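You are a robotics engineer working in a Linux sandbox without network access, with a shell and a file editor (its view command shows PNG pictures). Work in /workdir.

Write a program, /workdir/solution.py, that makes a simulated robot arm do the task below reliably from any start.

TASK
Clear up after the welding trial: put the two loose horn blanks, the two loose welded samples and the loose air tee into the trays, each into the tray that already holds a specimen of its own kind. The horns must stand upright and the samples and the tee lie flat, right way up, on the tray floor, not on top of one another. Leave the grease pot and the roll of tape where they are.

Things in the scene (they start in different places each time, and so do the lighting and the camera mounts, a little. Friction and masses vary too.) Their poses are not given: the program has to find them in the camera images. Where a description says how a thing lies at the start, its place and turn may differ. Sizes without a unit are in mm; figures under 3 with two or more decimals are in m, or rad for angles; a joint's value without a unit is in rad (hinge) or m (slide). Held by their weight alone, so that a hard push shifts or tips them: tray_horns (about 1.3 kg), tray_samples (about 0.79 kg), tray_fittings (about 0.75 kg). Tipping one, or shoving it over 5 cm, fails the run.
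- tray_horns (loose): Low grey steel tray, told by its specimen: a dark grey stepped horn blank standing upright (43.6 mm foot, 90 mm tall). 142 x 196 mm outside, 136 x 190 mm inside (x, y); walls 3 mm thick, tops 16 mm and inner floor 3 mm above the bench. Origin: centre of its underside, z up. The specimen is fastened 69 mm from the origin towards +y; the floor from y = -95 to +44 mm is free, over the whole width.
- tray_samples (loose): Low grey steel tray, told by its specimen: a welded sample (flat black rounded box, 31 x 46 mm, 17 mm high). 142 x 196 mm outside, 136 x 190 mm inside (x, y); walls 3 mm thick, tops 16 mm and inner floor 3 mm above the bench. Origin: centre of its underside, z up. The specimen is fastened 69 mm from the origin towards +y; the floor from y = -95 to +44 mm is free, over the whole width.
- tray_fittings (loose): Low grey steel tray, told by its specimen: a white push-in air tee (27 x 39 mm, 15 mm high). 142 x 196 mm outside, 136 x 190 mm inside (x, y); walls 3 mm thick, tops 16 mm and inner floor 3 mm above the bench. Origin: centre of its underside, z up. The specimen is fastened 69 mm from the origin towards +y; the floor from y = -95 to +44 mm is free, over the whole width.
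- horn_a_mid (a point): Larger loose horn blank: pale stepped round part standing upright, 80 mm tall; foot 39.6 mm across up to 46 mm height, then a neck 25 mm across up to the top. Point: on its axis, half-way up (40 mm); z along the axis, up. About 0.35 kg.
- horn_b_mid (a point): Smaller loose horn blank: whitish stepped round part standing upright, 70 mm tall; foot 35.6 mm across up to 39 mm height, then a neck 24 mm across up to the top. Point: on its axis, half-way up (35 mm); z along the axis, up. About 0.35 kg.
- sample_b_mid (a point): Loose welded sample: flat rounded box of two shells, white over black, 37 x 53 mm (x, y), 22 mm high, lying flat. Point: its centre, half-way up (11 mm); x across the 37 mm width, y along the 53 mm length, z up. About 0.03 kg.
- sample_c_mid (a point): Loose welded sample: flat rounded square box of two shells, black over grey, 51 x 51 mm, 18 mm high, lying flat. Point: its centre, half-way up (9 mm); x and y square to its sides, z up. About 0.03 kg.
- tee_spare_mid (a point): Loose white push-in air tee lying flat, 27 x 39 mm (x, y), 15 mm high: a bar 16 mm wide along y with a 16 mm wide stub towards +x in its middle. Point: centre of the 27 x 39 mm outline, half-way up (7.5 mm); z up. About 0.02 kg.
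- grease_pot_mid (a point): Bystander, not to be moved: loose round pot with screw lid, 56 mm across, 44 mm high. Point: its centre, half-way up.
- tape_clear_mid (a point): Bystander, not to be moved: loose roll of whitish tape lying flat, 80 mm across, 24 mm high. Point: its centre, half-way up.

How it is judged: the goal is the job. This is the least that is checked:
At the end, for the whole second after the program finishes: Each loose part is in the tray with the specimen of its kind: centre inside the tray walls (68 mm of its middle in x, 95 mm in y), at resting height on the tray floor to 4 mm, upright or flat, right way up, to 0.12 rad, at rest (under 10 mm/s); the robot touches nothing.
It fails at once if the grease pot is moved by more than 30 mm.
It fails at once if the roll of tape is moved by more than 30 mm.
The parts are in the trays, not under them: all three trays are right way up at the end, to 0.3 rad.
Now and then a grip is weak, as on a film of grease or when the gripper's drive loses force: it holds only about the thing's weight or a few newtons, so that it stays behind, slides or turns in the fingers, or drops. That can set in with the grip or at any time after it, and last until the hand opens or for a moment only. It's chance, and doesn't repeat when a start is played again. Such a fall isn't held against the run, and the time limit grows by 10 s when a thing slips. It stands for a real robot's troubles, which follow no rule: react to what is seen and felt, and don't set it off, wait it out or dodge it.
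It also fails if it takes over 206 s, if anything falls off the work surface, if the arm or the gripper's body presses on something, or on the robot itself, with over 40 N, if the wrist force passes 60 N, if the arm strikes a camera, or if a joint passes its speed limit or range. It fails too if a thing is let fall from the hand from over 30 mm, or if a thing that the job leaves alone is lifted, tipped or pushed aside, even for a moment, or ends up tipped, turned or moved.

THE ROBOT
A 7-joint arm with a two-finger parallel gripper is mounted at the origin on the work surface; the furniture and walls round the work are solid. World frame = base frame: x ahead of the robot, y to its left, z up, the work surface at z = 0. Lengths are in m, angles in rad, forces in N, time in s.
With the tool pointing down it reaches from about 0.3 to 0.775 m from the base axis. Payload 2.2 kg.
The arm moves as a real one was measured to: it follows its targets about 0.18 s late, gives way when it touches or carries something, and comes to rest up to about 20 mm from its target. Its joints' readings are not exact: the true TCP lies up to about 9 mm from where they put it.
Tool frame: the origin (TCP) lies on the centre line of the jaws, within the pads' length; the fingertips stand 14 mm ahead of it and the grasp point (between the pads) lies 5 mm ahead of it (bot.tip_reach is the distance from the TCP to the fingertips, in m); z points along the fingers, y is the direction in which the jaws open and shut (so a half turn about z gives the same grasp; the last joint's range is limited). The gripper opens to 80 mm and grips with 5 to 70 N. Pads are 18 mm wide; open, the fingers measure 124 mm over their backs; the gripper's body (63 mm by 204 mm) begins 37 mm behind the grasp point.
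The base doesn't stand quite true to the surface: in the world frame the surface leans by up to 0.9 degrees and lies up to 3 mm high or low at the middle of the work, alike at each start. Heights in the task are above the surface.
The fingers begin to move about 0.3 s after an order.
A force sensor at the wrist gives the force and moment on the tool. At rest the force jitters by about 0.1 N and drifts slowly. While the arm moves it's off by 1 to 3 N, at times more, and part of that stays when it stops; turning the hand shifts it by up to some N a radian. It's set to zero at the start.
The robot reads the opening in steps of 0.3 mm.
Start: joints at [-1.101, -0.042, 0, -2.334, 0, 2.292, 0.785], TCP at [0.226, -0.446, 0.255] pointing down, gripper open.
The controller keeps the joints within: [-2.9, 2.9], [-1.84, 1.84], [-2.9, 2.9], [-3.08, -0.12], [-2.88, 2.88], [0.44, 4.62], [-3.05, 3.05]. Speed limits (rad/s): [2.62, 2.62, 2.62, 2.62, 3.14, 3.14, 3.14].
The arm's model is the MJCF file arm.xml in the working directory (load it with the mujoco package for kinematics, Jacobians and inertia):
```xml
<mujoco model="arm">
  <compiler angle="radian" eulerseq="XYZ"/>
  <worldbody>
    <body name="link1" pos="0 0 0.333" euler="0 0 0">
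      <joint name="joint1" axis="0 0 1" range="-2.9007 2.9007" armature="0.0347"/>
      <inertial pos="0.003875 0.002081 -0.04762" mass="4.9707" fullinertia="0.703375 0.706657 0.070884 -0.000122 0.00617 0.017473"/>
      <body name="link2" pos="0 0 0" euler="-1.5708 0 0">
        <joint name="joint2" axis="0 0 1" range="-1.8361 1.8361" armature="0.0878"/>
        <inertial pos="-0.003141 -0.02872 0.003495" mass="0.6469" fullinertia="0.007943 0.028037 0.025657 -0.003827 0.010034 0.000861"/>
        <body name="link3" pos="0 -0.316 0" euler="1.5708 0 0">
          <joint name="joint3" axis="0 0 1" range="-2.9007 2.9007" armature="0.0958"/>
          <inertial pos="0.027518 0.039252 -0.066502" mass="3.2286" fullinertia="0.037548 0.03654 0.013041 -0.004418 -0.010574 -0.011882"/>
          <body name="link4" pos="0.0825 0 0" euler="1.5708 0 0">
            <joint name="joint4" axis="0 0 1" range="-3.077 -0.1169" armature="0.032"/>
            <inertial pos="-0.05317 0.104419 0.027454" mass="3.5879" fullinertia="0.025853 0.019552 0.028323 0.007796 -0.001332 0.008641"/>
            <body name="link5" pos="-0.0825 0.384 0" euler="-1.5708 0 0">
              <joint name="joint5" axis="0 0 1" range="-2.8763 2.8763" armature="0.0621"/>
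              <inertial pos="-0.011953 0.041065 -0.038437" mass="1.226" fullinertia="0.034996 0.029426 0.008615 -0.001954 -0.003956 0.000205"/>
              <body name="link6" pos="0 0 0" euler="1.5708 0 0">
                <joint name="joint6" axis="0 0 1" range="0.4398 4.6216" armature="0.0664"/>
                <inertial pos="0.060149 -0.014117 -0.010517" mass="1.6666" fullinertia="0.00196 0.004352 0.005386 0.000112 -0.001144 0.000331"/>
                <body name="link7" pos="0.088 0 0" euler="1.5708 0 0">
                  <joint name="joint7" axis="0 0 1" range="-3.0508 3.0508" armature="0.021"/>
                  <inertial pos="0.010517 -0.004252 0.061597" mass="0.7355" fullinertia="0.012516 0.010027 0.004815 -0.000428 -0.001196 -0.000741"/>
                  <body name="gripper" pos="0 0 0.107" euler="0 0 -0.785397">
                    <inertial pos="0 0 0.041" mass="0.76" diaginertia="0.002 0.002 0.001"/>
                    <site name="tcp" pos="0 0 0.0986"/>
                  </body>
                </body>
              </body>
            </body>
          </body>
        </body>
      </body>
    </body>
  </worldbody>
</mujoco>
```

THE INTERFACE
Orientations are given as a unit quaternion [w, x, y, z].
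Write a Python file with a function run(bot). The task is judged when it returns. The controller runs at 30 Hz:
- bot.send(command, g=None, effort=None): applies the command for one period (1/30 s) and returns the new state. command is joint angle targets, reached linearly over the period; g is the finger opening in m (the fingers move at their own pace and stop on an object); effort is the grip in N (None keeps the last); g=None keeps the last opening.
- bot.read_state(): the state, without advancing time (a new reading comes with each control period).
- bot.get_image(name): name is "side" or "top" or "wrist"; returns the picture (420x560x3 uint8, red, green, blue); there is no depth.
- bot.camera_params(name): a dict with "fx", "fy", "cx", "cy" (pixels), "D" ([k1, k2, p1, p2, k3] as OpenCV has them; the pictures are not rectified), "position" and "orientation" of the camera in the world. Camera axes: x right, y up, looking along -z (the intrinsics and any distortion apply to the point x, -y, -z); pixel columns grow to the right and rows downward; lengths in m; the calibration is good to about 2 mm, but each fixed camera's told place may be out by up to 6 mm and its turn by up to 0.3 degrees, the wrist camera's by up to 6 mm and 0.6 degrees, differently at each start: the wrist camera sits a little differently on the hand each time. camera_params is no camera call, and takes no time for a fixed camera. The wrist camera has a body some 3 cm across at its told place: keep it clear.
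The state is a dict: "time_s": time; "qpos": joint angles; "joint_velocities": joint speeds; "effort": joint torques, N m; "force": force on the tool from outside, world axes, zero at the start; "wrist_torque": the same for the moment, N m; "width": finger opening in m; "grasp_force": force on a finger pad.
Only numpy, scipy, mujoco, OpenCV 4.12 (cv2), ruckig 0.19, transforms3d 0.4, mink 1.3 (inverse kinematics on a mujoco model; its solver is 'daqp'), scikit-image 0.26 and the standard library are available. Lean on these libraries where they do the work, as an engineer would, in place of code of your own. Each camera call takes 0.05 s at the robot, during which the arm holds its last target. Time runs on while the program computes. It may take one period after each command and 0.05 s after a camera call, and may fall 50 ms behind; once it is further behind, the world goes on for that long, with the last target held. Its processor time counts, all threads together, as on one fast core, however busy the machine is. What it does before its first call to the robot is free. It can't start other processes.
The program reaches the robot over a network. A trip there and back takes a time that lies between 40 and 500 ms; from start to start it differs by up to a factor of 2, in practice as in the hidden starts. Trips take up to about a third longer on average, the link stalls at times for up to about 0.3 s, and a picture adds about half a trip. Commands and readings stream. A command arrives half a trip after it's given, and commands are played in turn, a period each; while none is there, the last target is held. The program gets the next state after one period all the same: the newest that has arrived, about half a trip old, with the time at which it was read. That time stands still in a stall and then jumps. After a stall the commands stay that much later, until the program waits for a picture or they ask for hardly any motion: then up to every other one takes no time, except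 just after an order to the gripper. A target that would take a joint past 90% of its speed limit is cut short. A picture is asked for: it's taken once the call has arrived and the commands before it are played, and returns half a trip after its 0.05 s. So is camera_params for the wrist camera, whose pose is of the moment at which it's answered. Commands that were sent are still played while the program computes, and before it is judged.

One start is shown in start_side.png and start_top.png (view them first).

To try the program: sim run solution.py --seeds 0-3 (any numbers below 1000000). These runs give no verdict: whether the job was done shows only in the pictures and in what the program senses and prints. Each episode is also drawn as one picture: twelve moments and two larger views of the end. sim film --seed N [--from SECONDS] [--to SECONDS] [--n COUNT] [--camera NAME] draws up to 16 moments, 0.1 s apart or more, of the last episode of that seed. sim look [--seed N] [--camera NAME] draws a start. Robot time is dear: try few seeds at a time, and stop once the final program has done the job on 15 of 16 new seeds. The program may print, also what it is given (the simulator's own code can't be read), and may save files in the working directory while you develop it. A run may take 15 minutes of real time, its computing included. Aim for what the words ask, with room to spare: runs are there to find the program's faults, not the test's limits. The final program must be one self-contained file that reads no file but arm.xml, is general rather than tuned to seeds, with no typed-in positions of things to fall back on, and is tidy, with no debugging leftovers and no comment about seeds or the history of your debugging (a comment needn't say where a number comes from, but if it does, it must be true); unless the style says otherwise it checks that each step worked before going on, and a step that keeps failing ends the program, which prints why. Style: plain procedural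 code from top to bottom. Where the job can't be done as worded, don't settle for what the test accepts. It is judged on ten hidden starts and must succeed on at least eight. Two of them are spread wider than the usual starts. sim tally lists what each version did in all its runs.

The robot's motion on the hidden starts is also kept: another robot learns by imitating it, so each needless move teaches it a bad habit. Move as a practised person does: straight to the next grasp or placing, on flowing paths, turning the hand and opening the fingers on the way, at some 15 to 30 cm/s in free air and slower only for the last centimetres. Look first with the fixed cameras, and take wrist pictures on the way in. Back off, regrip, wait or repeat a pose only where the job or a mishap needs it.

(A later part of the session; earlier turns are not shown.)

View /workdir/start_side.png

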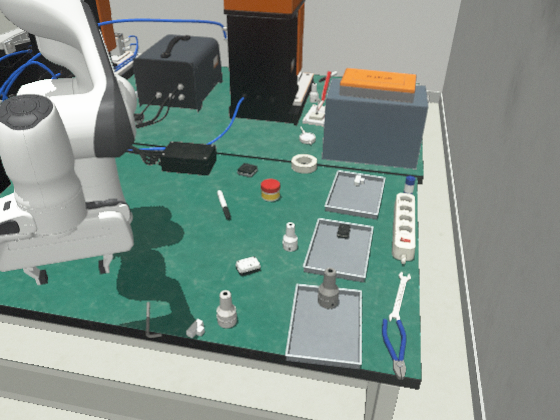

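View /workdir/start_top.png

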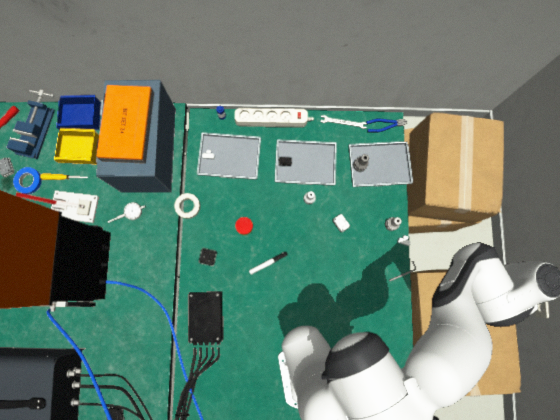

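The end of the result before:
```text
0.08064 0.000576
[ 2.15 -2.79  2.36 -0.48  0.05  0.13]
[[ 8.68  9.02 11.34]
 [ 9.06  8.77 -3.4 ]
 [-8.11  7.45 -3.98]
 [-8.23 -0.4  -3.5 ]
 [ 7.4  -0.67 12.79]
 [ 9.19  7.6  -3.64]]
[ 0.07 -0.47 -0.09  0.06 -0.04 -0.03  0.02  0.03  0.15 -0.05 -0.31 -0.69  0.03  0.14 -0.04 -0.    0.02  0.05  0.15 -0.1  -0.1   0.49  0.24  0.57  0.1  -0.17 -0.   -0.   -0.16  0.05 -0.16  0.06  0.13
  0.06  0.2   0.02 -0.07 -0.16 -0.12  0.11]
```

```bash
cd /workdir; cat > dev/vis.py <<'E'
import itertools
from types import SimpleNamespace as Record

import cv2
import mink
import mujoco
import numpy as np
import ruckig
from scipy.optimize import linear_sum_assignment
from scipy.spatial.transform import Rotation

cv2.setNumThreads(1)
MM = 1e-3

# ---------------------------------------------------------------- shapes
# A shape is a list of convex solids, each given by its vertices; the origin is in the underside.
# A pose is [x, y, z, yaw].


def prism(size_x, size_y, corner, bottom, top, x=0.0):
    """Vertices of an upright prism with rounded corners, from sizes in mm."""
    angles = np.concatenate([np.linspace(0, np.pi / 2, 6) + k * np.pi / 2 for k in range(4)])
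    signs = np.repeat([[1, 1], [-1, 1], [-1, -1], [1, -1]], 6, axis=0)
    ring = signs * [size_x / 2 - corner, size_y / 2 - corner] + [x, 0]
    ring = ring + corner * np.c_[np.cos(angles), np.sin(angles)]
    return np.vstack([np.c_[ring, np.full(len(ring), z)] for z in (bottom, top)]) * MM


def cylinder(diameter, bottom, top):
    return prism(diameter, diameter, diameter / 2, bottom, top)


def horn(foot, shoulder, neck, height):
    return [cylinder(foot, 0, shoulder - 4), cylinder(neck, shoulder - 4, height)]


TEE = [prism(16, 39, 2, 0, 15, x=-5.5), prism(26, 16, 2, 0, 15, x=0.5)]
TRAY = [prism(142, 196, 1, 0, 16)]
SPECIMENS = {"horns": horn(43.6, 52, 27, 90), "samples": [prism(31, 46, 6, 0, 17)], "fittings": TEE}
PARTS = {
    "horn_a": Record(tray="horns", shape=horn(39.6, 46, 25, 80), period=0),
    "horn_b": Record(tray="horns", shape=horn(35.6, 39, 24, 70), period=0),
    "sample_b": Record(tray="samples", shape=[prism(37, 53, 7, 0, 22)], period=np.pi),
    "sample_c": Record(tray="samples", shape=[prism(51, 51, 7, 0, 18)], period=np.pi / 2),
    "tee": Record(tray="fittings", shape=TEE, period=2 * np.pi),
}


def turn(yaw):
    c, s = np.cos(yaw), np.sin(yaw)
    return np.array([[c, -s, 0], [s, c, 0], [0, 0, 1]])


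def to_world(pose, points):
    return np.asarray(points) @ turn(pose[3]).T + pose[:3]


# ---------------------------------------------------------------- vision


def edge_field(channel, blur, floor):
    """Image gradient, scaled so that every clear edge peaks near 1 whatever its contrast."""
    smooth = cv2.GaussianBlur(channel, None, blur)
    gx, gy = (cv2.Sobel(smooth, cv2.CV_32F, dx, 1 - dx, scale=blur / 3) for dx in (1, 0))
    window = np.ones((2 * int(2 * blur) + 1,) * 2, np.uint8)
    peak = cv2.dilate(cv2.magnitude(gx, gy), window) + floor
    return [gx / peak, gy / peak]


def make_view(image, lens, position, rotation, blurs):
    """A picture with its camera pose, its mat mask and its edges at a coarse and a fine scale."""
    red, green, _ = cv2.split(image.astype(np.float32))
    tint = (green - red) / (green + red + 20)
    usual = np.median(tint[::4, ::4][tint[::4, ::4] > 0.1]) if tint.max() > 0.1 else 0.3
    mat = np.clip((tint / float(usual) - 0.2) / 0.5, 0, 1)
    light = np.sqrt((red + green) / 510)
    edges = [cv2.merge(edge_field(mat, b, 0.2) + edge_field(light, b, 0.03)) for b in blurs]
    return Record(image=image, lens=lens, position=np.array(position), rotation=rotation,
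                  mat=mat, light=light, edges=edges)


def camera_axes(lens):
    """Camera rotation with x right, y down and z ahead."""
    return Rotation.from_quat(np.roll(lens["orientation"], -1)).as_matrix() * [1, -1, -1]


def project(view, points):
    local = (points - view.position) @ view.rotation
    xy = local[..., :2] / np.maximum(local[..., 2:], 0.01)
    lens = view.lens
    k1, k2, _, _, k3 = lens["D"]
    r2 = np.minimum((xy ** 2).sum(-1, keepdims=True), 2.0)
    xy = xy * (1 + r2 * (k1 + r2 * (k2 + r2 * k3)))
    return xy * [lens["fx"], lens["fy"]] + [lens["cx"], lens["cy"]]


def sample(image, pixels):
    return cv2.remap(image, np.atleast_3d(pixels).astype(np.float32), None, cv2.INTER_LINEAR)


def outline(view, shape, pose, count=48):
    """Points on the silhouette of a shape, with their outward normals in the picture."""
    pieces = []
    for solid in shape:
        corners = to_world(pose, solid)
        pixels = project(view, corners)
        hull = cv2.convexHull(pixels.astype(np.float32), returnPoints=False)[:, 0]
        hull = np.append(hull, hull[0])
        sides = np.diff(pixels[hull], axis=0)
        lengths = np.hypot(*sides.T) + 1e-9
        normals = sides[:, ::-1] * [1, -1] / lengths[:, None]
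        along = np.interp(np.linspace(0, lengths.sum(), count, endpoint=False),
                          np.r_[0, lengths.cumsum()], np.arange(len(hull)))
        side = along.astype(int)
        share = (along - side)[:, None]
        points = corners[hull[side]] * (1 - share) + corners[hull[side + 1]] * share
        pieces.append((points, normals[side], normals, (normals * pixels[hull[:-1]]).sum(1)))
    kept = []
    for piece in pieces:
        pixels = project(view, piece[0])
        free = np.ones(count, bool)
        for other in pieces:
            if other is not piece:
                free &= (pixels @ other[2].T - other[3]).max(1) > 0
        kept.append(np.c_[piece[0], piece[1]][free])
    kept = np.vstack(kept)
    return kept[:, :3], kept[:, 3:].astype(np.float32)


def best_move(views, shape, pose, moves, scale):
    """Of the poses pose + moves, the one whose silhouette lies best on the edges, and its score."""
    scores = np.zeros(len(moves))
    for view in views:
        points, normals = outline(view, shape, pose)
        pixels = project(view, points)
        swing = (points - pose[:3])[:, [1, 0, 2]] * [-1, 1, 0]
        slopes = np.array([project(view, points + MM * d) - pixels for d in (*np.eye(3), swing)]) / MM
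        moved = (moves @ slopes.reshape(4, -1)).reshape(len(moves), -1, 2) + pixels
        edges = sample(view.edges[scale], moved)
        to_mat = edges[..., 0] * normals[:, 0] + edges[..., 1] * normals[:, 1]
        shade = edges[..., 2] * normals[:, 0] + edges[..., 3] * normals[:, 1]
        scores += (np.maximum(to_mat, 0) + np.abs(shade)).mean(1)
    best = scores.argmax()
    return pose + moves[best], scores[best] / len(views)


def lattice(spans, counts):
    axes = [np.linspace(-s, s, n) if s else [0.0] for s, n in zip(spans, np.broadcast_to(counts, 4))]
    return np.stack(np.meshgrid(*axes), -1).reshape(-1, 4)


def search(views, shape, pose, reach, step, yaws):
    """Coarse search over places within reach of the pose and over the given yaws."""
    moves = lattice([reach, reach, 0, 0], 2 * round(reach / step) + 1)
    tries = [best_move(views, shape, np.r_[pose[:3], yaw], moves, 0) for yaw in yaws]
    return max(tries, key=lambda fit: fit[1])


def refine(views, shape, pose, spans):
    """Fine fit on ever smaller lattices; spans says how far x, y, z and yaw may move at first."""
    for scale, shrink in ((0, 1), (-1, 0.5), (-1, 0.25), (-1, 0.12)):
        pose, score = best_move(views, shape, pose, lattice(np.multiply(spans, shrink), 5), scale)
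    return pose, score


def all_yaws(period, step):
    return np.arange(0, period, step) if period else [0.0]


CELL = 4 * MM
BENCH = np.stack(np.meshgrid(np.arange(0.24, 0.80, CELL), np.arange(-0.42, 0.50, CELL), indexing="ij"), -1)


def bench_map(view, image, height):
    """A picture redrawn on the grid of the bench, as if all it shows lay at the given height."""
    return sample(image, project(view, np.dstack([BENCH, np.full(BENCH.shape[:2], height)])))


def peaks(response, count, spacing):
    """Grid cells of the highest peaks that lie at least the spacing apart."""
    response, found = response.copy(), []
    for _ in range(count):
        cell = np.unravel_index(response.argmax(), response.shape)
        found.append(cell)
        response[np.linalg.norm(BENCH - BENCH[cell], axis=-1) < spacing] = -np.inf
    return found


def match(mask, inside, around):
    return cv2.filter2D(mask, -1, inside / inside.sum() - around / around.sum(), borderType=cv2.BORDER_CONSTANT)


def box_distance(points, half):
    """Signed distance of 2-D points from a centred rectangle."""
    d = np.abs(points) - half
    x, y = d[..., 0], d[..., 1]
    return np.hypot(np.maximum(x, 0), np.maximum(y, 0)) + np.minimum(np.maximum(x, y), 0)


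def to_local(pose, xy):
    return (xy - pose[:2]) @ turn(pose[3])[:2, :2]


TRAY_HALF = np.array([71, 98]) * MM
KERNEL = np.stack(np.meshgrid(*[np.arange(-35, 36) * CELL] * 2, indexing="ij"), -1)


def find_trays(top, side):
    """Tray poses by kind. The side camera is moved so that it agrees with the top one on them."""
    red, green, _ = cv2.split(bench_map(top, top.image, 10 * MM).astype(np.float32))
    grey = ((np.abs(red - green) < 0.08 * (red + green)) & (green > 50)).astype(np.float32)
    yaws = np.arange(-np.pi / 2, np.pi / 2, 0.1)
    responses = []
    for yaw in yaws:
        depth = box_distance(KERNEL @ turn(yaw)[:2, :2], TRAY_HALF)
        responses.append(match(grey, 2.0 * (depth < 0), 1.0 * ((depth > 0) & (depth < 12 * MM))))
    poses, offsets = [], []
    for cell in peaks(np.max(responses, 0), 3, 0.14):
        yaw = yaws[np.argmax([r[cell] for r in responses])]
        pose, _ = search([top], TRAY, np.r_[BENCH[cell], 0, yaw], 12 * MM, 3 * MM, yaw + np.linspace(-0.12, 0.12, 7))
        pose, score = refine([top], TRAY, pose, [3 * MM, 3 * MM, 0, 0.03])
        seen, _ = search([side], TRAY, pose, 27 * MM, 3 * MM, [pose[3]])
        seen, _ = refine([side], TRAY, seen, [3 * MM, 3 * MM, 0, 0])
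        print('tray',pose,score,(pose-seen)*1e3)
        poses.append(pose)
        offsets.append(pose[:3] - seen[:3])
    side.position += np.median(offsets, 0)

    scores, ends = np.zeros((3, 3)), {}
    for (i, pose), (j, shape), flip in itertools.product(enumerate(poses), enumerate(SPECIMENS.values()), (0, np.pi)):
        tray = pose + [0, 0, 0, flip]
        spot = np.r_[to_world(tray, [0, 69 * MM, 3 * MM]), tray[3]]
        score = sum(search([view], shape, spot, 6 * MM, 1.5 * MM, [tray[3]])[1] for view in (top, side))
        if score > scores[i, j]:
            scores[i, j], ends[i, j] = score, tray
    print(scores)
    return {list(SPECIMENS)[j]: ends[i, j] for i, j in zip(*linear_sum_assignment(-scores))}


def find_bystanders(top):
    """The grease pot and the tape as discs [x, y, radius, top]."""
    radius = np.linalg.norm(KERNEL, axis=-1)
    red, green, _ = cv2.split(bench_map(top, top.image, 44 * MM).astype(np.float32))
    lid = match((red > 2 * green + 20).astype(np.float32), 1.0 * (radius < 27 * MM), 1.0 * (abs(radius - 36 * MM) < CELL))
    band = abs(radius - 32 * MM) < 6 * MM
    beside = (radius < 18 * MM) | (abs(radius - 48 * MM) < CELL)
    roll = match(bench_map(top, top.light * (1 - top.mat), 24 * MM), 1.0 * band, 1.0 * beside)
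    return np.array([[*BENCH[peaks(lid, 1, 0)[0]], 28 * MM, 44 * MM], [*BENCH[peaks(roll, 1, 0)[0]], 40 * MM, 24 * MM]])


def find_parts(top, side, trays, bystanders):
    """Poses of the loose parts: each shape is tried on each spot where both cameras miss the mat."""
    solid = np.minimum(*(1 - bench_map(view, view.mat, 12 * MM) for view in (top, side)))
    for pose in trays.values():
        solid[box_distance(to_local(pose, BENCH), TRAY_HALF) < 6 * MM] = 0
    for x, y, radius, _ in bystanders:
        solid[np.linalg.norm(BENCH - [x, y], axis=-1) < radius + 6 * MM] = 0
    radius = np.linalg.norm(KERNEL[25:-25, 25:-25], axis=-1)
    blobs = match(solid, 1.0 * (radius < 15 * MM), 1.0 * (abs(radius - 37 * MM) < CELL))
    blobs[BENCH[..., 0] > max(pose[0] for pose in trays.values()) + 0.03] = 0
    spots = [BENCH[cell] for cell in peaks(blobs, 9, 45 * MM)]
    fits = [[search([top, side], part.shape, np.r_[spot, 0, 0], 12 * MM, 3 * MM, all_yaws(part.period, 0.35))
             for spot in spots] for part in PARTS.values()]
    scores = np.array([[score for _, score in row] for row in fits])
    print(np.round(scores,2))
    poses = {}
    for (name, part), row, j in zip(PARTS.items(), fits, linear_sum_assignment(-scores)[1]):
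        poses[name], score = refine([top, side], part.shape, row[j][0], [3 * MM, 3 * MM, 0, 0.2 * bool(part.period)])
        print(name,j,poses[name],score)
    return poses
E
cat > dev/t1.py <<'E'
import sys,pickle,time; sys.path.insert(0,'dev')
from vis import *
np.set_printoptions(precision=3,suppress=True,linewidth=200)
def draw(v,items,box,f):
    x,y,w,h=box; im=cv2.resize(v.image[y:y+h,x:x+w,::-1],None,fx=f,fy=f,interpolation=cv2.INTER_CUBIC)
    for n,sh,p in items:
        uv=(project(v,outline(v,sh,p)[0])-[x,y]+.5)*f
        for u in uv: cv2.circle(im,tuple(u.astype(int)),1,(0,0,255),-1)
        cv2.putText(im,n,tuple(uv.max(0).astype(int)),0,.45,(0,255,255))
    return im
if __name__=='__main__':
  out=[]
  for k in range(8):
    d=pickle.load(open(f'data/cap_{k}.pkl','rb')); t=time.process_time()
    top,side=[make_view(d[n],d[n+'_p'],d[n+'_p']['position'],camera_axes(d[n+'_p']),(1.0,0.7)) for n in('top','side')]
    tr=find_trays(top,side); t1=time.process_time(); by=find_bystanders(top); ps=find_parts(top,side,tr,by); print('time',t1-t,time.process_time()-t1)
    it=[(n,TRAY,p) for n,p in tr.items()]+[(n,PARTS[n].shape,p) for n,p in ps.items()]+[('',[cylinder(b[2]*2e3,0,b[3]*1e3)],np.r_[b[:2],0,0]) for b in by]
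    out.append(np.hstack([draw(top,it,(160,100,270,180),2),cv2.resize(draw(side,it,(170,130,250,250),2),(400,360))]))
  cv2.imwrite('dev/m.png',np.vstack([np.hstack(out[i:i+2]) for i in range(0,8,2)]))
E
OMP_NUM_THREADS=1 python dev/t1.py
```

View /workdir/dev/m.png

```text
tray [ 0.609  0.295  0.    -0.105] 1.0873252153396606 [9.39 3.93 0.   0.  ]
tray [0.65  0.006 0.    0.04 ] 1.107624888420105 [ 6.555 -7.89   0.     0.   ]
tray [ 0.64  -0.239  0.    -0.109] 1.0357357263565063 [ 6.18 -6.75  0.    0.  ]
[[1.267 1.    0.797]
 [0.649 1.471 1.089]
 [0.475 1.109 1.059]]
[[1.07 1.29 0.61 0.67 0.54 0.54 0.28 0.27 0.3 ]
 [1.31 1.12 0.66 0.58 0.72 0.58 0.25 0.28 0.31]
 [0.81 0.9  1.23 1.02 0.53 0.7  0.25 0.43 0.47]
 [0.56 0.59 0.85 1.01 0.47 0.69 0.27 0.5  0.5 ]
 [0.82 0.78 0.77 0.74 1.31 0.72 0.21 0.4  0.46]]
horn_a 1 [0.467 0.047 0.    0.   ] 1.2609188556671143
horn_b 0 [0.461 0.192 0.    0.   ] 1.3254033923149109
sample_b 2 [ 0.345 -0.277  0.     1.35 ] 1.2219626903533936
sample_c 3 [ 0.498 -0.099  0.     0.201] 0.9915314018726349
tee 4 [ 0.447 -0.261  0.     0.7  ] 1.3138890266418457
time 0.11879933999999998 0.27041270000000006
tray [0.622 0.009 0.    0.093] 1.1568316221237183 [-2.445  9.75   0.     0.   ]
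tray [ 0.629 -0.219  0.     0.001] 1.1258535385131836 [-2.43   8.625  0.     0.   ]
tray [ 0.595  0.23   0.    -0.02 ] 1.169350028038025 [-8.82  2.43  0.    0.  ]
[[1.031 1.124 0.784]
 [0.454 1.145 1.126]
 [0.798 1.483 1.173]]
[[0.86 1.21 0.78 0.62 0.62 0.52 0.28 0.27 0.28]
 [1.13 1.12 0.75 0.57 0.77 0.55 0.29 0.3  0.25]
 [0.74 0.9  1.21 0.87 0.6  0.65 0.44 0.43 0.27]
 [0.56 0.63 0.86 0.93 0.51 0.62 0.44 0.44 0.28]
 [0.84 0.81 0.76 0.69 1.29 0.58 0.43 0.43 0.22]]
horn_a 1 [ 0.432 -0.067  0.     0.   ] 1.1465997099876404
horn_b 0 [ 0.327 -0.284  0.     0.   ] 1.110138714313507
sample_b 2 [ 0.491 -0.007  0.     1.038] 1.155737042427063
sample_c 3 [ 0.425 -0.21   0.     1.013] 0.8650301396846771
tee 4 [0.375 0.236 0.    1.   ] 1.2518333792686462
time 0.10557806999999997 0.26810009999999995
tray [ 0.65   0.265  0.    -0.069] 1.1761997938156128 [  5.43  -10.125   0.      0.   ]
tray [ 0.564  0.026  0.    -0.086] 1.1078988313674927 [ 5.055 -8.82   0.     0.   ]
tray [ 0.632 -0.237  0.    -0.082] 1.0347843170166016 [  3.18 -14.07   0.     0.  ]
[[0.705 0.968 1.002]
 [0.721 1.479 1.067]
 [1.027 0.901 0.742]]
[[1.16 0.83 0.65 0.96 0.73 0.53 0.32 0.31 0.32]
 [1.08 0.8  0.59 1.24 0.84 0.54 0.32 0.31 0.32]
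 [0.85 1.08 0.98 0.91 0.72 0.69 0.5  0.28 0.48]
 [0.56 0.83 1.04 0.67 0.56 0.67 0.54 0.27 0.51]
 [0.73 0.88 0.79 0.8  1.29 0.66 0.48 0.21 0.49]]
horn_a 0 [ 0.493 -0.279  0.     0.   ] 1.1159916520118713
horn_b 3 [0.396 0.387 0.    0.   ] 1.220110833644867
sample_b 1 [ 0.421 -0.231  0.     0.125] 1.0872328877449036
sample_c 2 [0.359 0.276 0.    0.212] 1.0271347165107727
tee 4 [0.439 0.03  0.    2.025] 1.329291820526123
time 0.10189333 0.26810500000000004
tray [0.64  0.027 0.    0.024] 1.0986862182617188 [-2.625 -2.265  0.     0.   ]
tray [ 0.655  0.287  0.    -0.071] 1.1375302076339722 [-3.555  2.625  0.     0.   ]
tray [ 0.622 -0.243  0.    -0.003] 1.0235060453414917 [-0.57  -5.625  0.     0.   ]
[[1.111 1.033 0.869]
 [0.859 1.406 1.05 ]
 [0.548 1.064 1.071]]
[[0.77 0.9  1.22 0.55 0.64 0.56 0.31 0.38 0.31]
 [0.74 1.29 1.04 0.5  0.69 0.6  0.26 0.44 0.32]
 [1.14 0.72 0.81 0.86 0.58 0.73 0.27 0.51 0.46]
 [0.9  0.45 0.51 0.94 0.52 0.72 0.28 0.46 0.41]
 [0.82 0.78 0.72 0.71 1.11 0.68 0.22 0.72 0.51]]
horn_a 2 [ 0.49  -0.135  0.     0.   ] 1.205609679222107
horn_b 1 [ 0.425 -0.257  0.     0.   ] 1.2496821880340576
sample_b 0 [0.387 0.295 0.    2.599] 1.1738058924674988
sample_c 3 [0.457 0.128 0.    0.713] 0.8776106536388397
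tee 4 [ 0.449 -0.198  0.     5.375] 1.1010324358940125
time 0.10038290000000005 0.26779248
tray [ 0.543  0.002  0.    -0.069] 1.1622682809829712 [-3.     4.875  0.     0.   ]
tray [ 0.593  0.244  0.    -0.003] 1.248979091644287 [-2.625  4.32   0.     0.   ]
tray [ 0.638 -0.234  0.    -0.086] 1.1709531545639038 [-6.75 -5.43  0.    0.  ]
[[0.805 1.508 1.106]
 [0.754 1.045 0.95 ]
 [1.397 1.106 0.89 ]]
[[0.67 1.19 0.88 0.66 0.58 0.54 0.28 0.31 0.32]
 [0.74 1.07 1.28 0.61 0.67 0.56 0.25 0.31 0.32]
 [1.2  0.85 0.72 0.95 0.53 0.67 0.28 0.45 0.42]
 [0.85 0.55 0.48 1.01 0.44 0.69 0.27 0.51 0.34]
 [0.71 0.81 0.77 0.66 1.18 0.68 0.19 0.44 0.43]]
horn_a 1 [0.397 0.263 0.    0.   ] 1.1314031779766083
horn_b 2 [ 0.456 -0.157  0.     0.   ] 1.2205683588981628
sample_b 0 [0.3   0.337 0.    1.363] 1.1651198863983154
sample_c 3 [ 0.394 -0.22   0.     0.812] 0.962852269411087
tee 4 [ 0.491 -0.237  0.     1.163] 1.1917045712471008
time 0.09742251000000013 0.2623273499999996
tray [ 0.551  0.274  0.    -0.05 ] 1.173892617225647 [  4.695 -10.5     0.      0.   ]
tray [ 0.632 -0.002  0.    -0.055] 1.1671457290649414 [ 2.82 -3.75  0.    0.  ]
tray [ 0.64  -0.229  0.    -0.09 ] 1.1836931705474854 [ 1.875 -2.055  0.     0.   ]
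[[1.293 1.033 0.902]
 [0.611 1.147 1.025]
 [0.588 1.472 1.103]]
[[1.09 0.58 0.96 0.66 0.49 0.53 0.28 0.31 0.32]
 [1.05 0.66 1.19 0.64 0.64 0.55 0.31 0.29 0.3 ]
 [0.86 1.19 0.77 1.06 0.56 0.64 0.27 0.43 0.42]
 [0.57 0.81 0.57 1.13 0.52 0.6  0.25 0.5  0.48]
 [0.8  0.76 0.8  0.71 1.15 0.6  0.24 0.44 0.41]]
horn_a 0 [0.375 0.237 0.    0.   ] 1.0555473268032074
horn_b 2 [0.487 0.117 0.    0.   ] 1.1511982083320618
sample_b 1 [ 0.38  -0.252  0.     1.663] 1.1712899804115295
sample_c 3 [ 0.481 -0.013  0.     0.875] 1.1178178191184998
tee 4 [ 0.473 -0.169  0.     0.624] 1.178213357925415
time 0.09956500999999962 0.27240275000000036
tray [ 0.654  0.294  0.    -0.02 ] 1.1028803586959839 [ 1.32 -2.07  0.    0.  ]
tray [ 0.58  -0.015  0.     0.077] 1.01924467086792 [  3.57  -16.875   0.      0.   ]
tray [ 0.638 -0.239  0.    -0.033] 1.0749473571777344 [ -0.57 -13.14   0.     0.  ]
[[1.36  1.018 0.932]
 [0.577 0.872 0.848]
 [0.704 1.518 1.148]]
[[1.18 0.61 0.68 0.94 0.61 0.54 0.25 0.29 0.29]
 [1.1  0.59 0.7  1.24 0.7  0.57 0.26 0.32 0.32]
 [0.78 0.88 1.08 0.83 0.57 0.69 0.46 0.28 0.49]
 [0.52 0.95 0.83 0.54 0.49 0.68 0.44 0.3  0.48]
 [0.74 0.69 0.86 0.87 1.19 0.63 0.4  0.26 0.48]]
horn_a 0 [ 0.362 -0.28   0.     0.   ] 1.1631398797035217
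horn_b 3 [ 0.435 -0.07   0.     0.   ] 1.1720475554466248
sample_b 2 [ 0.526  0.246  0.    -0.075] 1.0693256556987762
sample_c 1 [ 0.443 -0.261  0.     0.7  ] 0.871705174446106
tee 4 [0.438 0.105 0.    2.587] 1.2325031757354736
time 0.10363285000000033 0.2784431599999997
tray [ 0.636  0.297  0.    -0.056] 1.1125215291976929 [7.68 2.25 0.   0.  ]
tray [0.598 0.002 0.    0.073] 1.084783673286438 [ 6.57  -5.805  0.     0.   ]
tray [ 0.641 -0.229  0.    -0.04 ] 1.0761325359344482 [  7.68 -10.5    0.     0.  ]
[[1.355 1.008 0.901]
 [0.749 1.505 1.125]
 [0.443 1.057 1.021]]
[[0.87 1.02 0.75 0.65 0.64 0.57 0.28 0.25 0.39]
 [1.14 0.96 0.8  0.62 0.75 0.61 0.29 0.26 0.41]
 [0.69 0.75 1.24 0.93 0.62 0.76 0.46 0.24 0.54]
 [0.53 0.5  0.87 1.   0.51 0.76 0.53 0.25 0.46]
 [0.69 0.71 0.8  0.75 1.22 0.75 0.44 0.21 0.75]]
horn_a 1 [ 0.408 -0.24   0.     0.   ] 1.0161478221416473
horn_b 0 [ 0.401 -0.165  0.     0.   ] 1.1424991190433502
sample_b 2 [ 0.48  -0.129  0.    -0.025] 1.214998483657837
sample_c 3 [0.312 0.354 0.    0.15 ] 1.0223661959171295
tee 4 [0.382 0.226 0.    2.187] 1.2543601989746094
time 0.10434626999999974 0.2911188290000002
```

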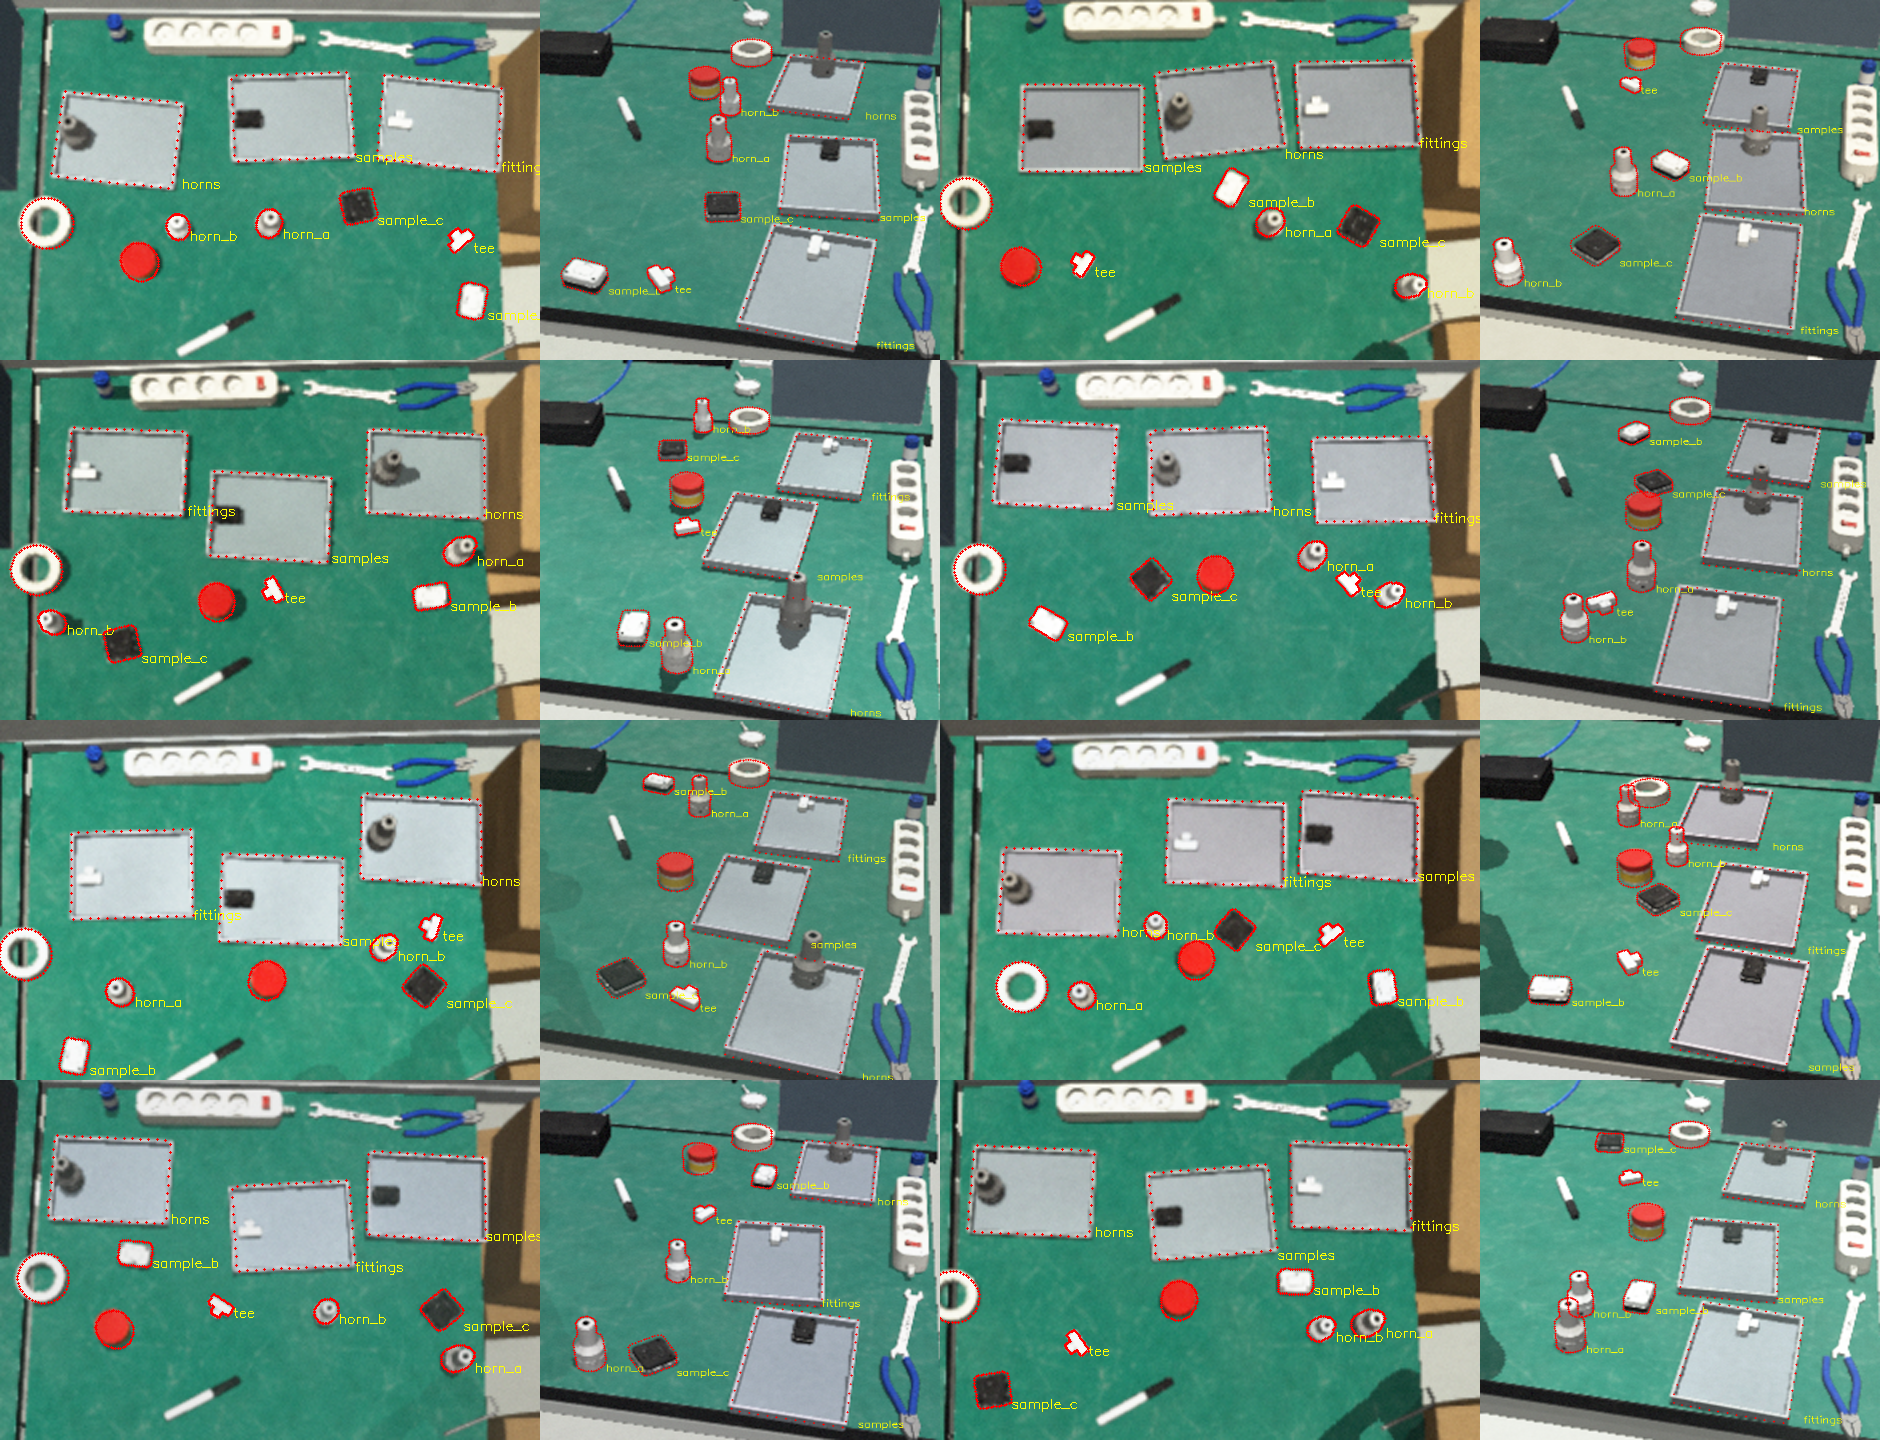

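```bash
cd /workdir; cat >> dev/vis.py <<'E'

def pads(width):
    """The two dark finger pads in the tool frame."""
    corners = np.array([[x, y, z] for x in (-8.6, 8.6) for y, z in ((-0.5, -3.8), (7.5, -3.8), (-0.5, 12.4), (9, 12.0))]
                       + [[8.6, 9, -3.6]]) * MM
    return [(corners + [0, width / 2, 0]) * [1, side, 1] for side in (-1, 1)]
E
cat > dev/t2.py <<'E'
import sys; sys.path.insert(0,'dev')
from t1 import *
from exp1 import fk
def cal(im,c,s):
    p,R=fk(s['qpos']); v=make_view(im,c,R.T@(c['position']-p),R.T@camera_axes(c),(2.5,1.0))
    v.edges=[e*np.float32([0,0,1,1]) for e in v.edges]
    sh=pads(s['width']); pose,sc=best_move([v],sh,np.zeros(4),lattice([7e-3,7e-3,7e-3,0],11),0)
    pose,sc=refine([v],sh,pose,[2e-3,2e-3,2e-3,0]); print('cal',-pose*1e3,sc); return v,sh,pose
out=[]
for k in range(8):
    d=pickle.load(open(f'data/cap_{k}.pkl','rb')); v,sh,pose=cal(d['wrist'],d['wrist_p'],d['s']); out.append(draw(v,[('',sh,pose)],(100,290,400,120),2))
cv2.imwrite('dev/m2.png',np.vstack([np.hstack(out[i:i+2]) for i in range(0,8,2)]))
log,shots,top=pickle.load(open('data/exp_0.pkl','rb'))
for im,s,c,n in shots[1:9]: v,sh,off=cal(im,c,s)
out=[]
for k,n,p in [(1,'tee',[.447,-.261,0,.7]),(1,'sample_b',[.345,-.277,0,1.35]),(2,'sample_c',[.498,-.099,0,.2]),(3,'horn_a',[.467,.047,0,0]),(4,'horn_b',[.461,.192,0,0]),(5,'spec',[.616,.364,.003,0])]:
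    im,s,c,_=shots[k]; t=time.process_time(); _,R=fk(s['qpos']); v=make_view(im,c,c['position']-R@off[:3],camera_axes(c),(2.5,1.))
    sh=PARTS[n].shape if n in PARTS else SPECIMENS['horns']; p=np.array(p); rot=n[0] in 'ts' and n!='spec'
    q,sc=search([v],sh,p,.024,.0015,p[3]+np.array([-.2,0,.2] if rot else [0]))
    q,sc=refine([v],sh,q,[.004,.004,.01,.15*rot]); q,sc=refine([v],sh,q,[.001,.001,.003,.03*rot]); print(n,q,(q-p)*1e3,sc,time.process_time()-t)
    u=project(v,q[:3]+[0,0,.025]).astype(int); out.append(draw(v,[(n,sh,q)],(u[0]-75,max(u[1]-75,0),150,150),4))
cv2.imwrite('dev/m.png',np.vstack([np.hstack(out[i:i+3]) for i in (0,3)]))
E
OMP_NUM_THREADS=1 python dev/t2.py
```

View /workdir/dev/m.png

View /workdir/dev/m2.png

```text
cal [ 2.17 -2.18  1.78 -0.  ] 0.5308600068092346
cal [ 1.27  3.95  1.15 -0.  ] 0.5485624670982361
cal [ 3.69 -0.62 -0.52 -0.  ] 0.5440239310264587
cal [-1.4  -0.37  2.43 -0.  ] 0.5631504058837891
cal [-2.02 -0.12 -4.82 -0.  ] 0.548618733882904
cal [-4.7  -1.4  -2.68 -0.  ] 0.5607941746711731
cal [-1.12 -1.9   4.32 -0.  ] 0.5434489250183105
cal [-1.15  1.65  1.4  -0.  ] 0.5495771765708923
cal [ 2.05 -2.18  1.65 -0.  ] 0.5540034174919128
cal [ 1.93 -2.18  1.52 -0.  ] 0.5082524418830872
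cal [ 2.05 -2.18  1.53 -0.  ] 0.5308700203895569
cal [ 2.18 -2.15  1.78 -0.  ] 0.4979323446750641
cal [ 2.05 -2.18  1.53 -0.  ] 0.5207676887512207
cal [ 1.93 -2.15  1.53 -0.  ] 0.5251149535179138
cal [ 2.17 -2.15  1.77 -0.  ] 0.49872615933418274
cal [ 2.18 -2.18  2.02 -0.  ] 0.4798891544342041
tee [ 0.448 -0.265  0.004  0.671] [  0.685  -4.375   4.305 -28.5  ] 1.3716566562652588 0.023491989999999907
sample_b [ 0.335 -0.28  -0.01   1.335] [ -9.735  -3.19  -10.295 -15.3  ] 1.286846399307251 0.019442640000000067
sample_c [ 0.5   -0.101 -0.005  0.206] [ 1.625 -1.63  -5.195  6.15 ] 1.26625657081604 0.019031310000000023
horn_a [0.471 0.047 0.002 0.   ] [ 3.805 -0.24   2.045  0.   ] 1.0380895137786865 0.015374990000000088
horn_b [0.465 0.194 0.002 0.   ] [4.125 1.74  2.225 0.   ] 1.111161231994629 0.016547770000000073
spec [0.619 0.362 0.004 0.   ] [ 2.615 -2.     1.055  0.   ] 0.641808032989502 0.01601507000000002
```

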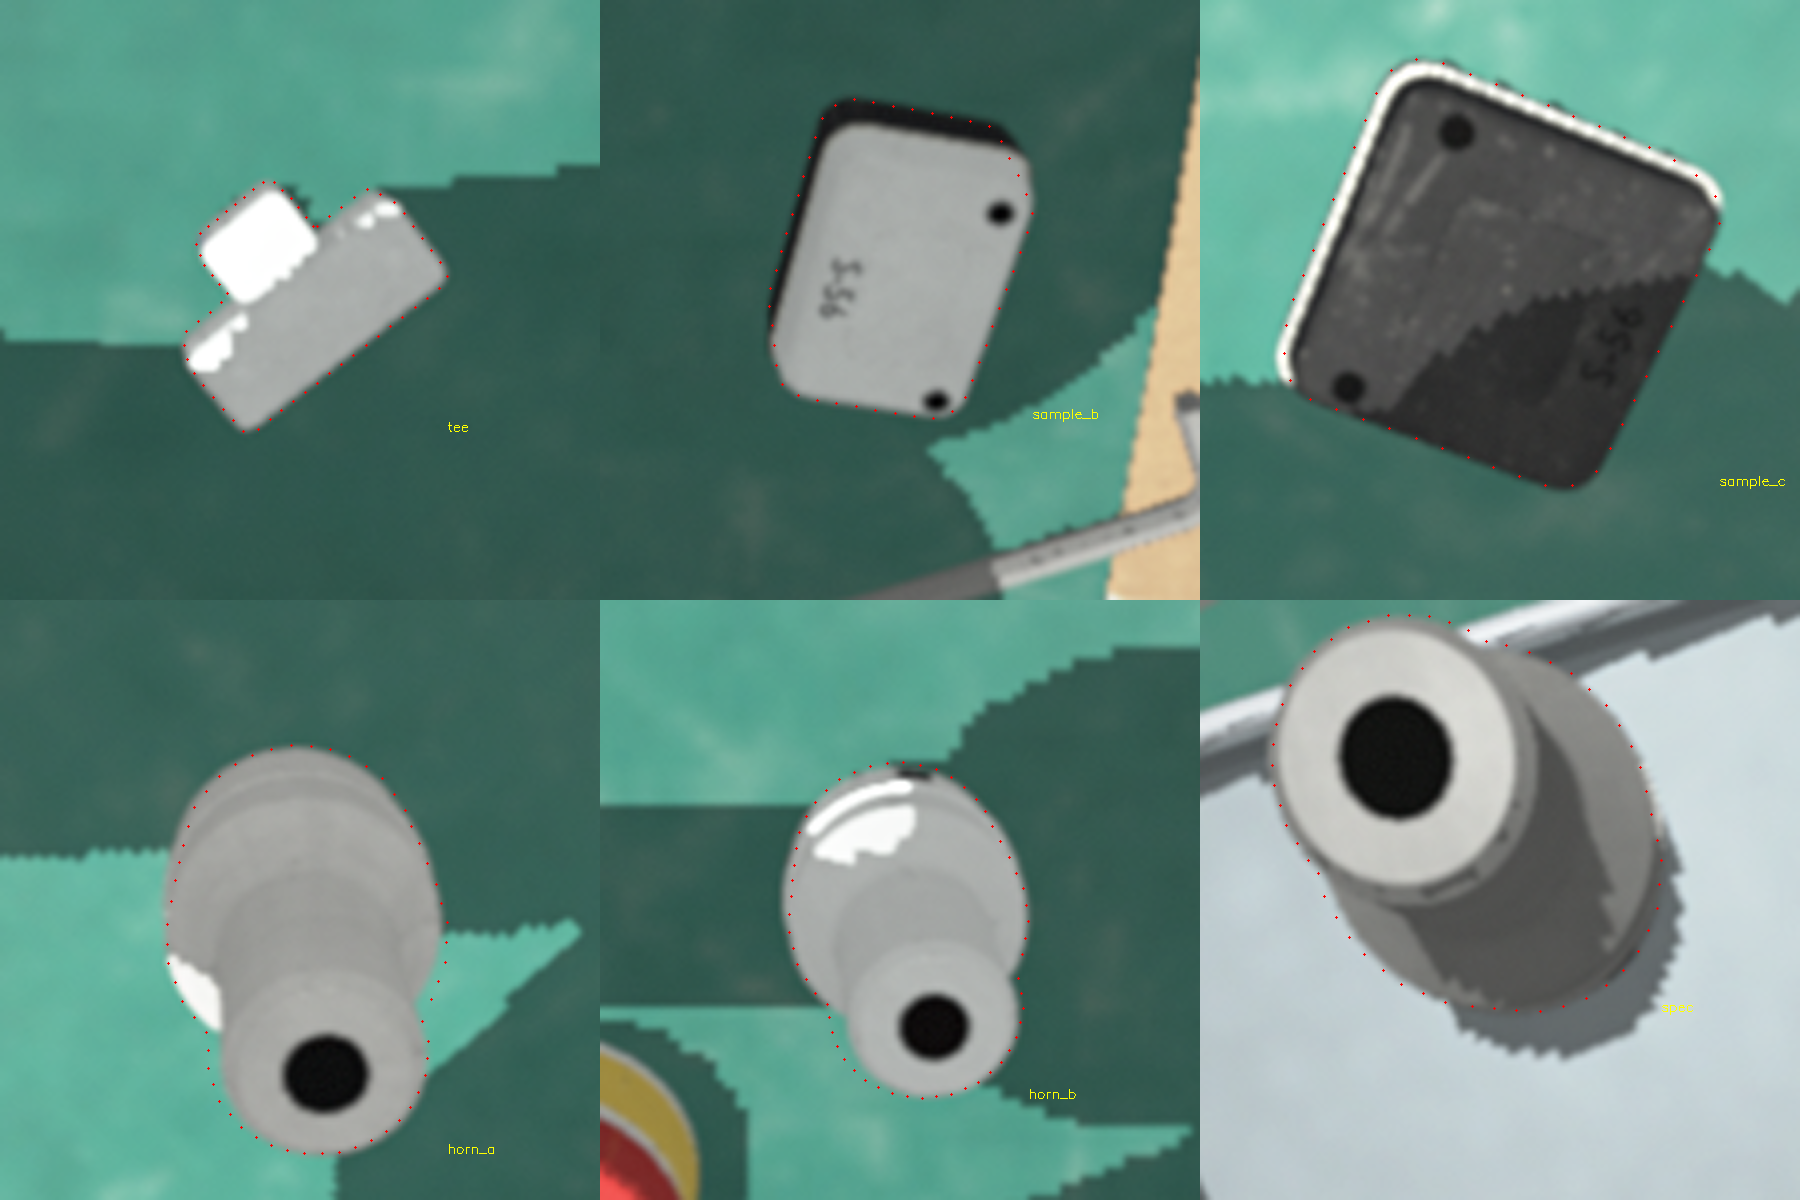

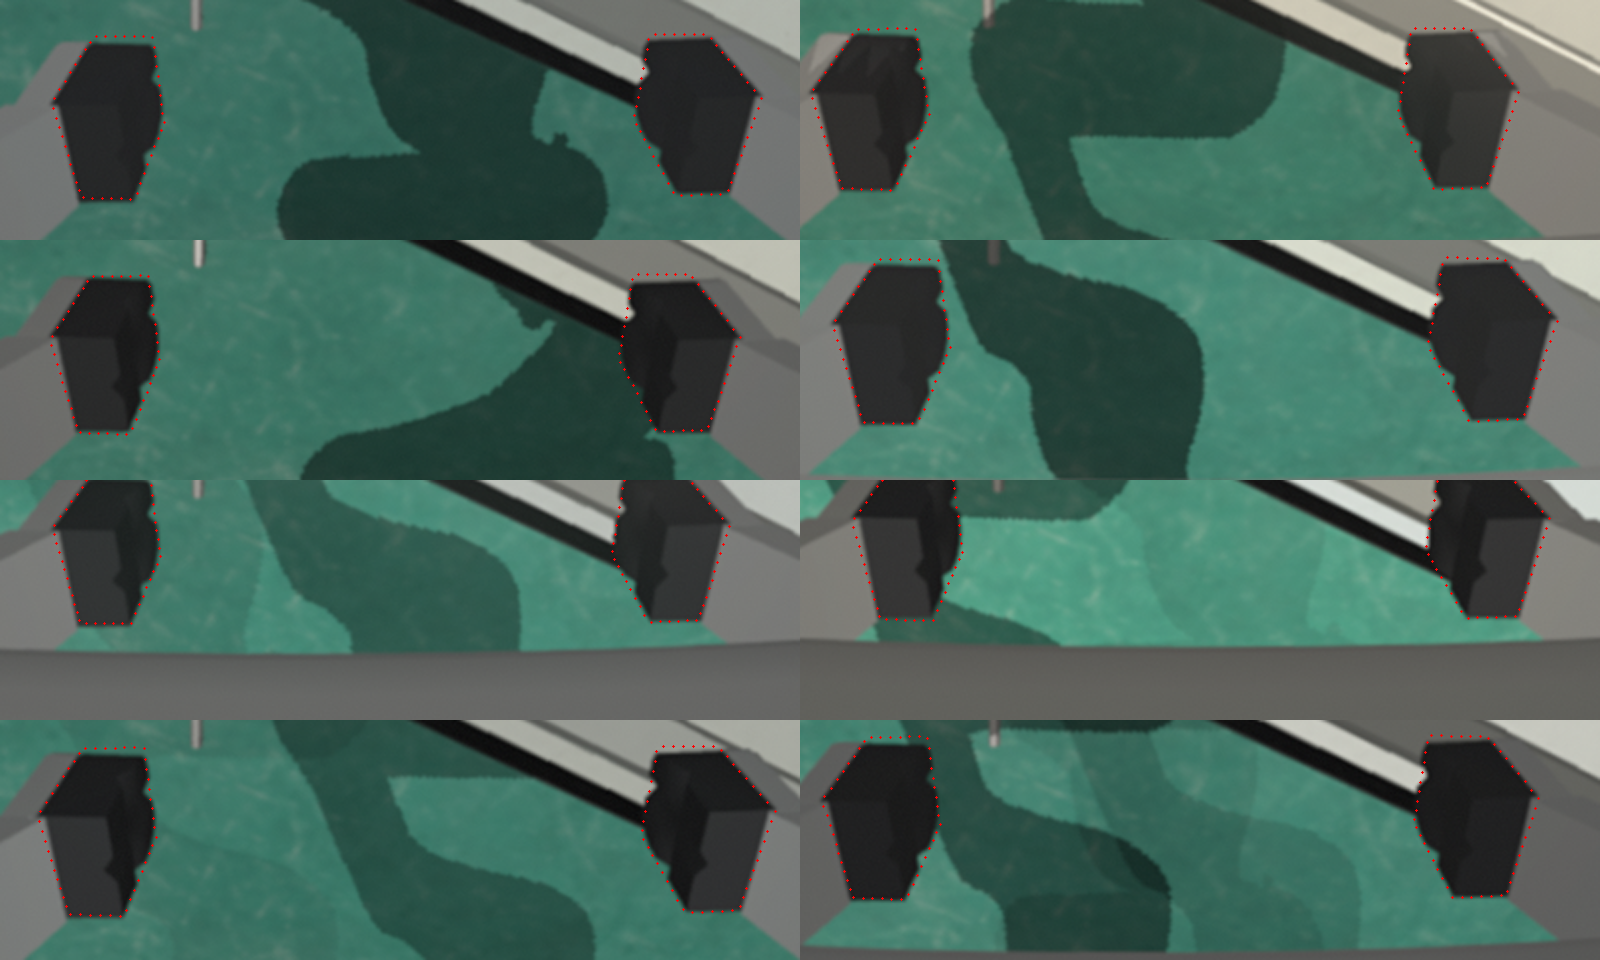

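```bash
cd /workdir; python - <<'E'
s=open('dev/exp1.py').read()
a=s.index("    shot()\n    for P"); b=s.index("    k=len(glob")
s=s[:a]+'''    shot()
    first=True
    for P,y in [((.48,-.129),0.),((.47,-.13),1.2),((.408,-.24),.3),((.401,-.165),-.6),((.382,.226),.5),((.37,.22),-.8),((.312,.354),0.3),((.31,.35),1.)]:
        z=.14 if P[1]<-.15 else .095
        if first: go((*P,.2),y,1.6); first=False
        elif np.hypot(*(st['p'][:2]-P))>.05: go((*st['p'][:2],.15),st['yaw'],.5); go((*P,.15),y,1.3)
        go((*P,z),y,1.); hold(.4); shot()
    for P in [(.44,.32),(.45,.0),(.33,-.08),(.50,-.28)]:
        go((*st['p'][:2],.15),st['yaw'],.7); hold(.03,0.); go((*P,.15),1.5,1.3); go((*P,.035),1.5,1); go((*P,-.02),1.5,2.2,stop=4); s=hold(.2); print('touch',fk(s['qpos'])[0]-[0,0,.0136])
    go((*st['p'][:2],.1),st['yaw'],.7)
'''+s[b:]
open('dev/exp2.py','w').write(s)
E
sim run dev/exp2.py --seeds 7 | cut -c1-150
```

```text
seed 7: stopped at 25.46 s: the program stopped with an error, or used up its computing time (25.46 s)
  peaks (forces smoothed over 0.04 s; joint_speed as a share of its limit): {'wrist_N': 2.31, 'joint_speed': 0.69}
  printed:
    Traceback (most recent call last):
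      File "/workdir/dev/exp2.py", line 45, in run
        go((*st['p'][:2],.15),st['yaw'],.7); hold(.03,0.); go((*P,.15),1.5,1.3); go((*P,.035),1.5,1); go((*P,-.02),1.5,2.2,stop=4); s=hold(.2); print(
                                             ~~~~^^^^^^^^
      File "/workdir/dev/exp2.py", line 32, in hold
        return s
               ^
    UnboundLocalError: cannot access local variable 's' where it is not associated with a value
    [ 0.22597245 -0.44507651  0.25348859] -1.1010046912227427
    [ 0.226 -0.445  0.253] -1.1 err [ 0. -0.  0.] rot [0.003 0.001 0.   ] dq [-0. -0.  0.  0. -0.  0. -0.] F [-0. -0.  0.]
    [ 0.48  -0.129  0.095] 0.0 err [-4.6  4.3 -5.4] rot [ 0.005  0.011 -0.02 ] dq [-0.0007  0.0054  0.0061 -0.0094  0.      0.0031  0.0248] F [-0.5  0
    [ 0.47  -0.13   0.095] 1.2 err [ 3.1  2.7 -6.4] rot [ 0.004  0.014 -0.02 ] dq [ 0.0057  0.0241  0.001   0.0194  0.0001 -0.0099  0.0261] F [-0.6 -0
    [ 0.408 -0.24   0.14 ] 0.3 err [ 0.  -0.1 -1.9] rot [0.005 0.011 0.019] dq [ 0.0085  0.0078 -0.0083  0.0082  0.     -0.0122 -0.0191] F [-0.6  0.1 
    [ 0.401 -0.165  0.14 ] -0.6 err [-0.7 -1.  -1.2] rot [0.005 0.011 0.018] dq [-0.0001  0.0057 -0.0026  0.0072  0.     -0.0134 -0.0207] F [-0.1  0.1
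    [0.382 0.226 0.095] 0.5 err [-6.7 -0.7 -2.2] rot [-0.003  0.008 -0.019] dq [-0.0008 -0.0042  0.0067 -0.0138  0.      0.0013  0.0252] F [-0.4 -0.2 
    [0.37  0.22  0.095] -0.8 err [ 1.6  0.4 -5.4] rot [-0.008  0.015  0.019] dq [-0.0024  0.0222  0.0012  0.0179 -0.     -0.013  -0.0204] F [-0.1  0.1
    [0.312 0.354 0.095] 0.3 err [-4.9 -3.9 -2.6] rot [-0.007  0.006 -0.021] dq [ 0.0009 -0.0035  0.0013 -0.0136  0.      0.0005  0.0231] F [-0.4  0.2 
    [0.31  0.35  0.095] 1.0 err [-2.9  0.1 -2.6] rot [-0.007  0.006 -0.02 ] dq [ 0.0034  0.005   0.0012  0.0008  0.0001 -0.0053  0.0249] F [-0.6 -0.  
seed 7 drawn, picture: /workdir/pics/film_10_7.png
1 run
```

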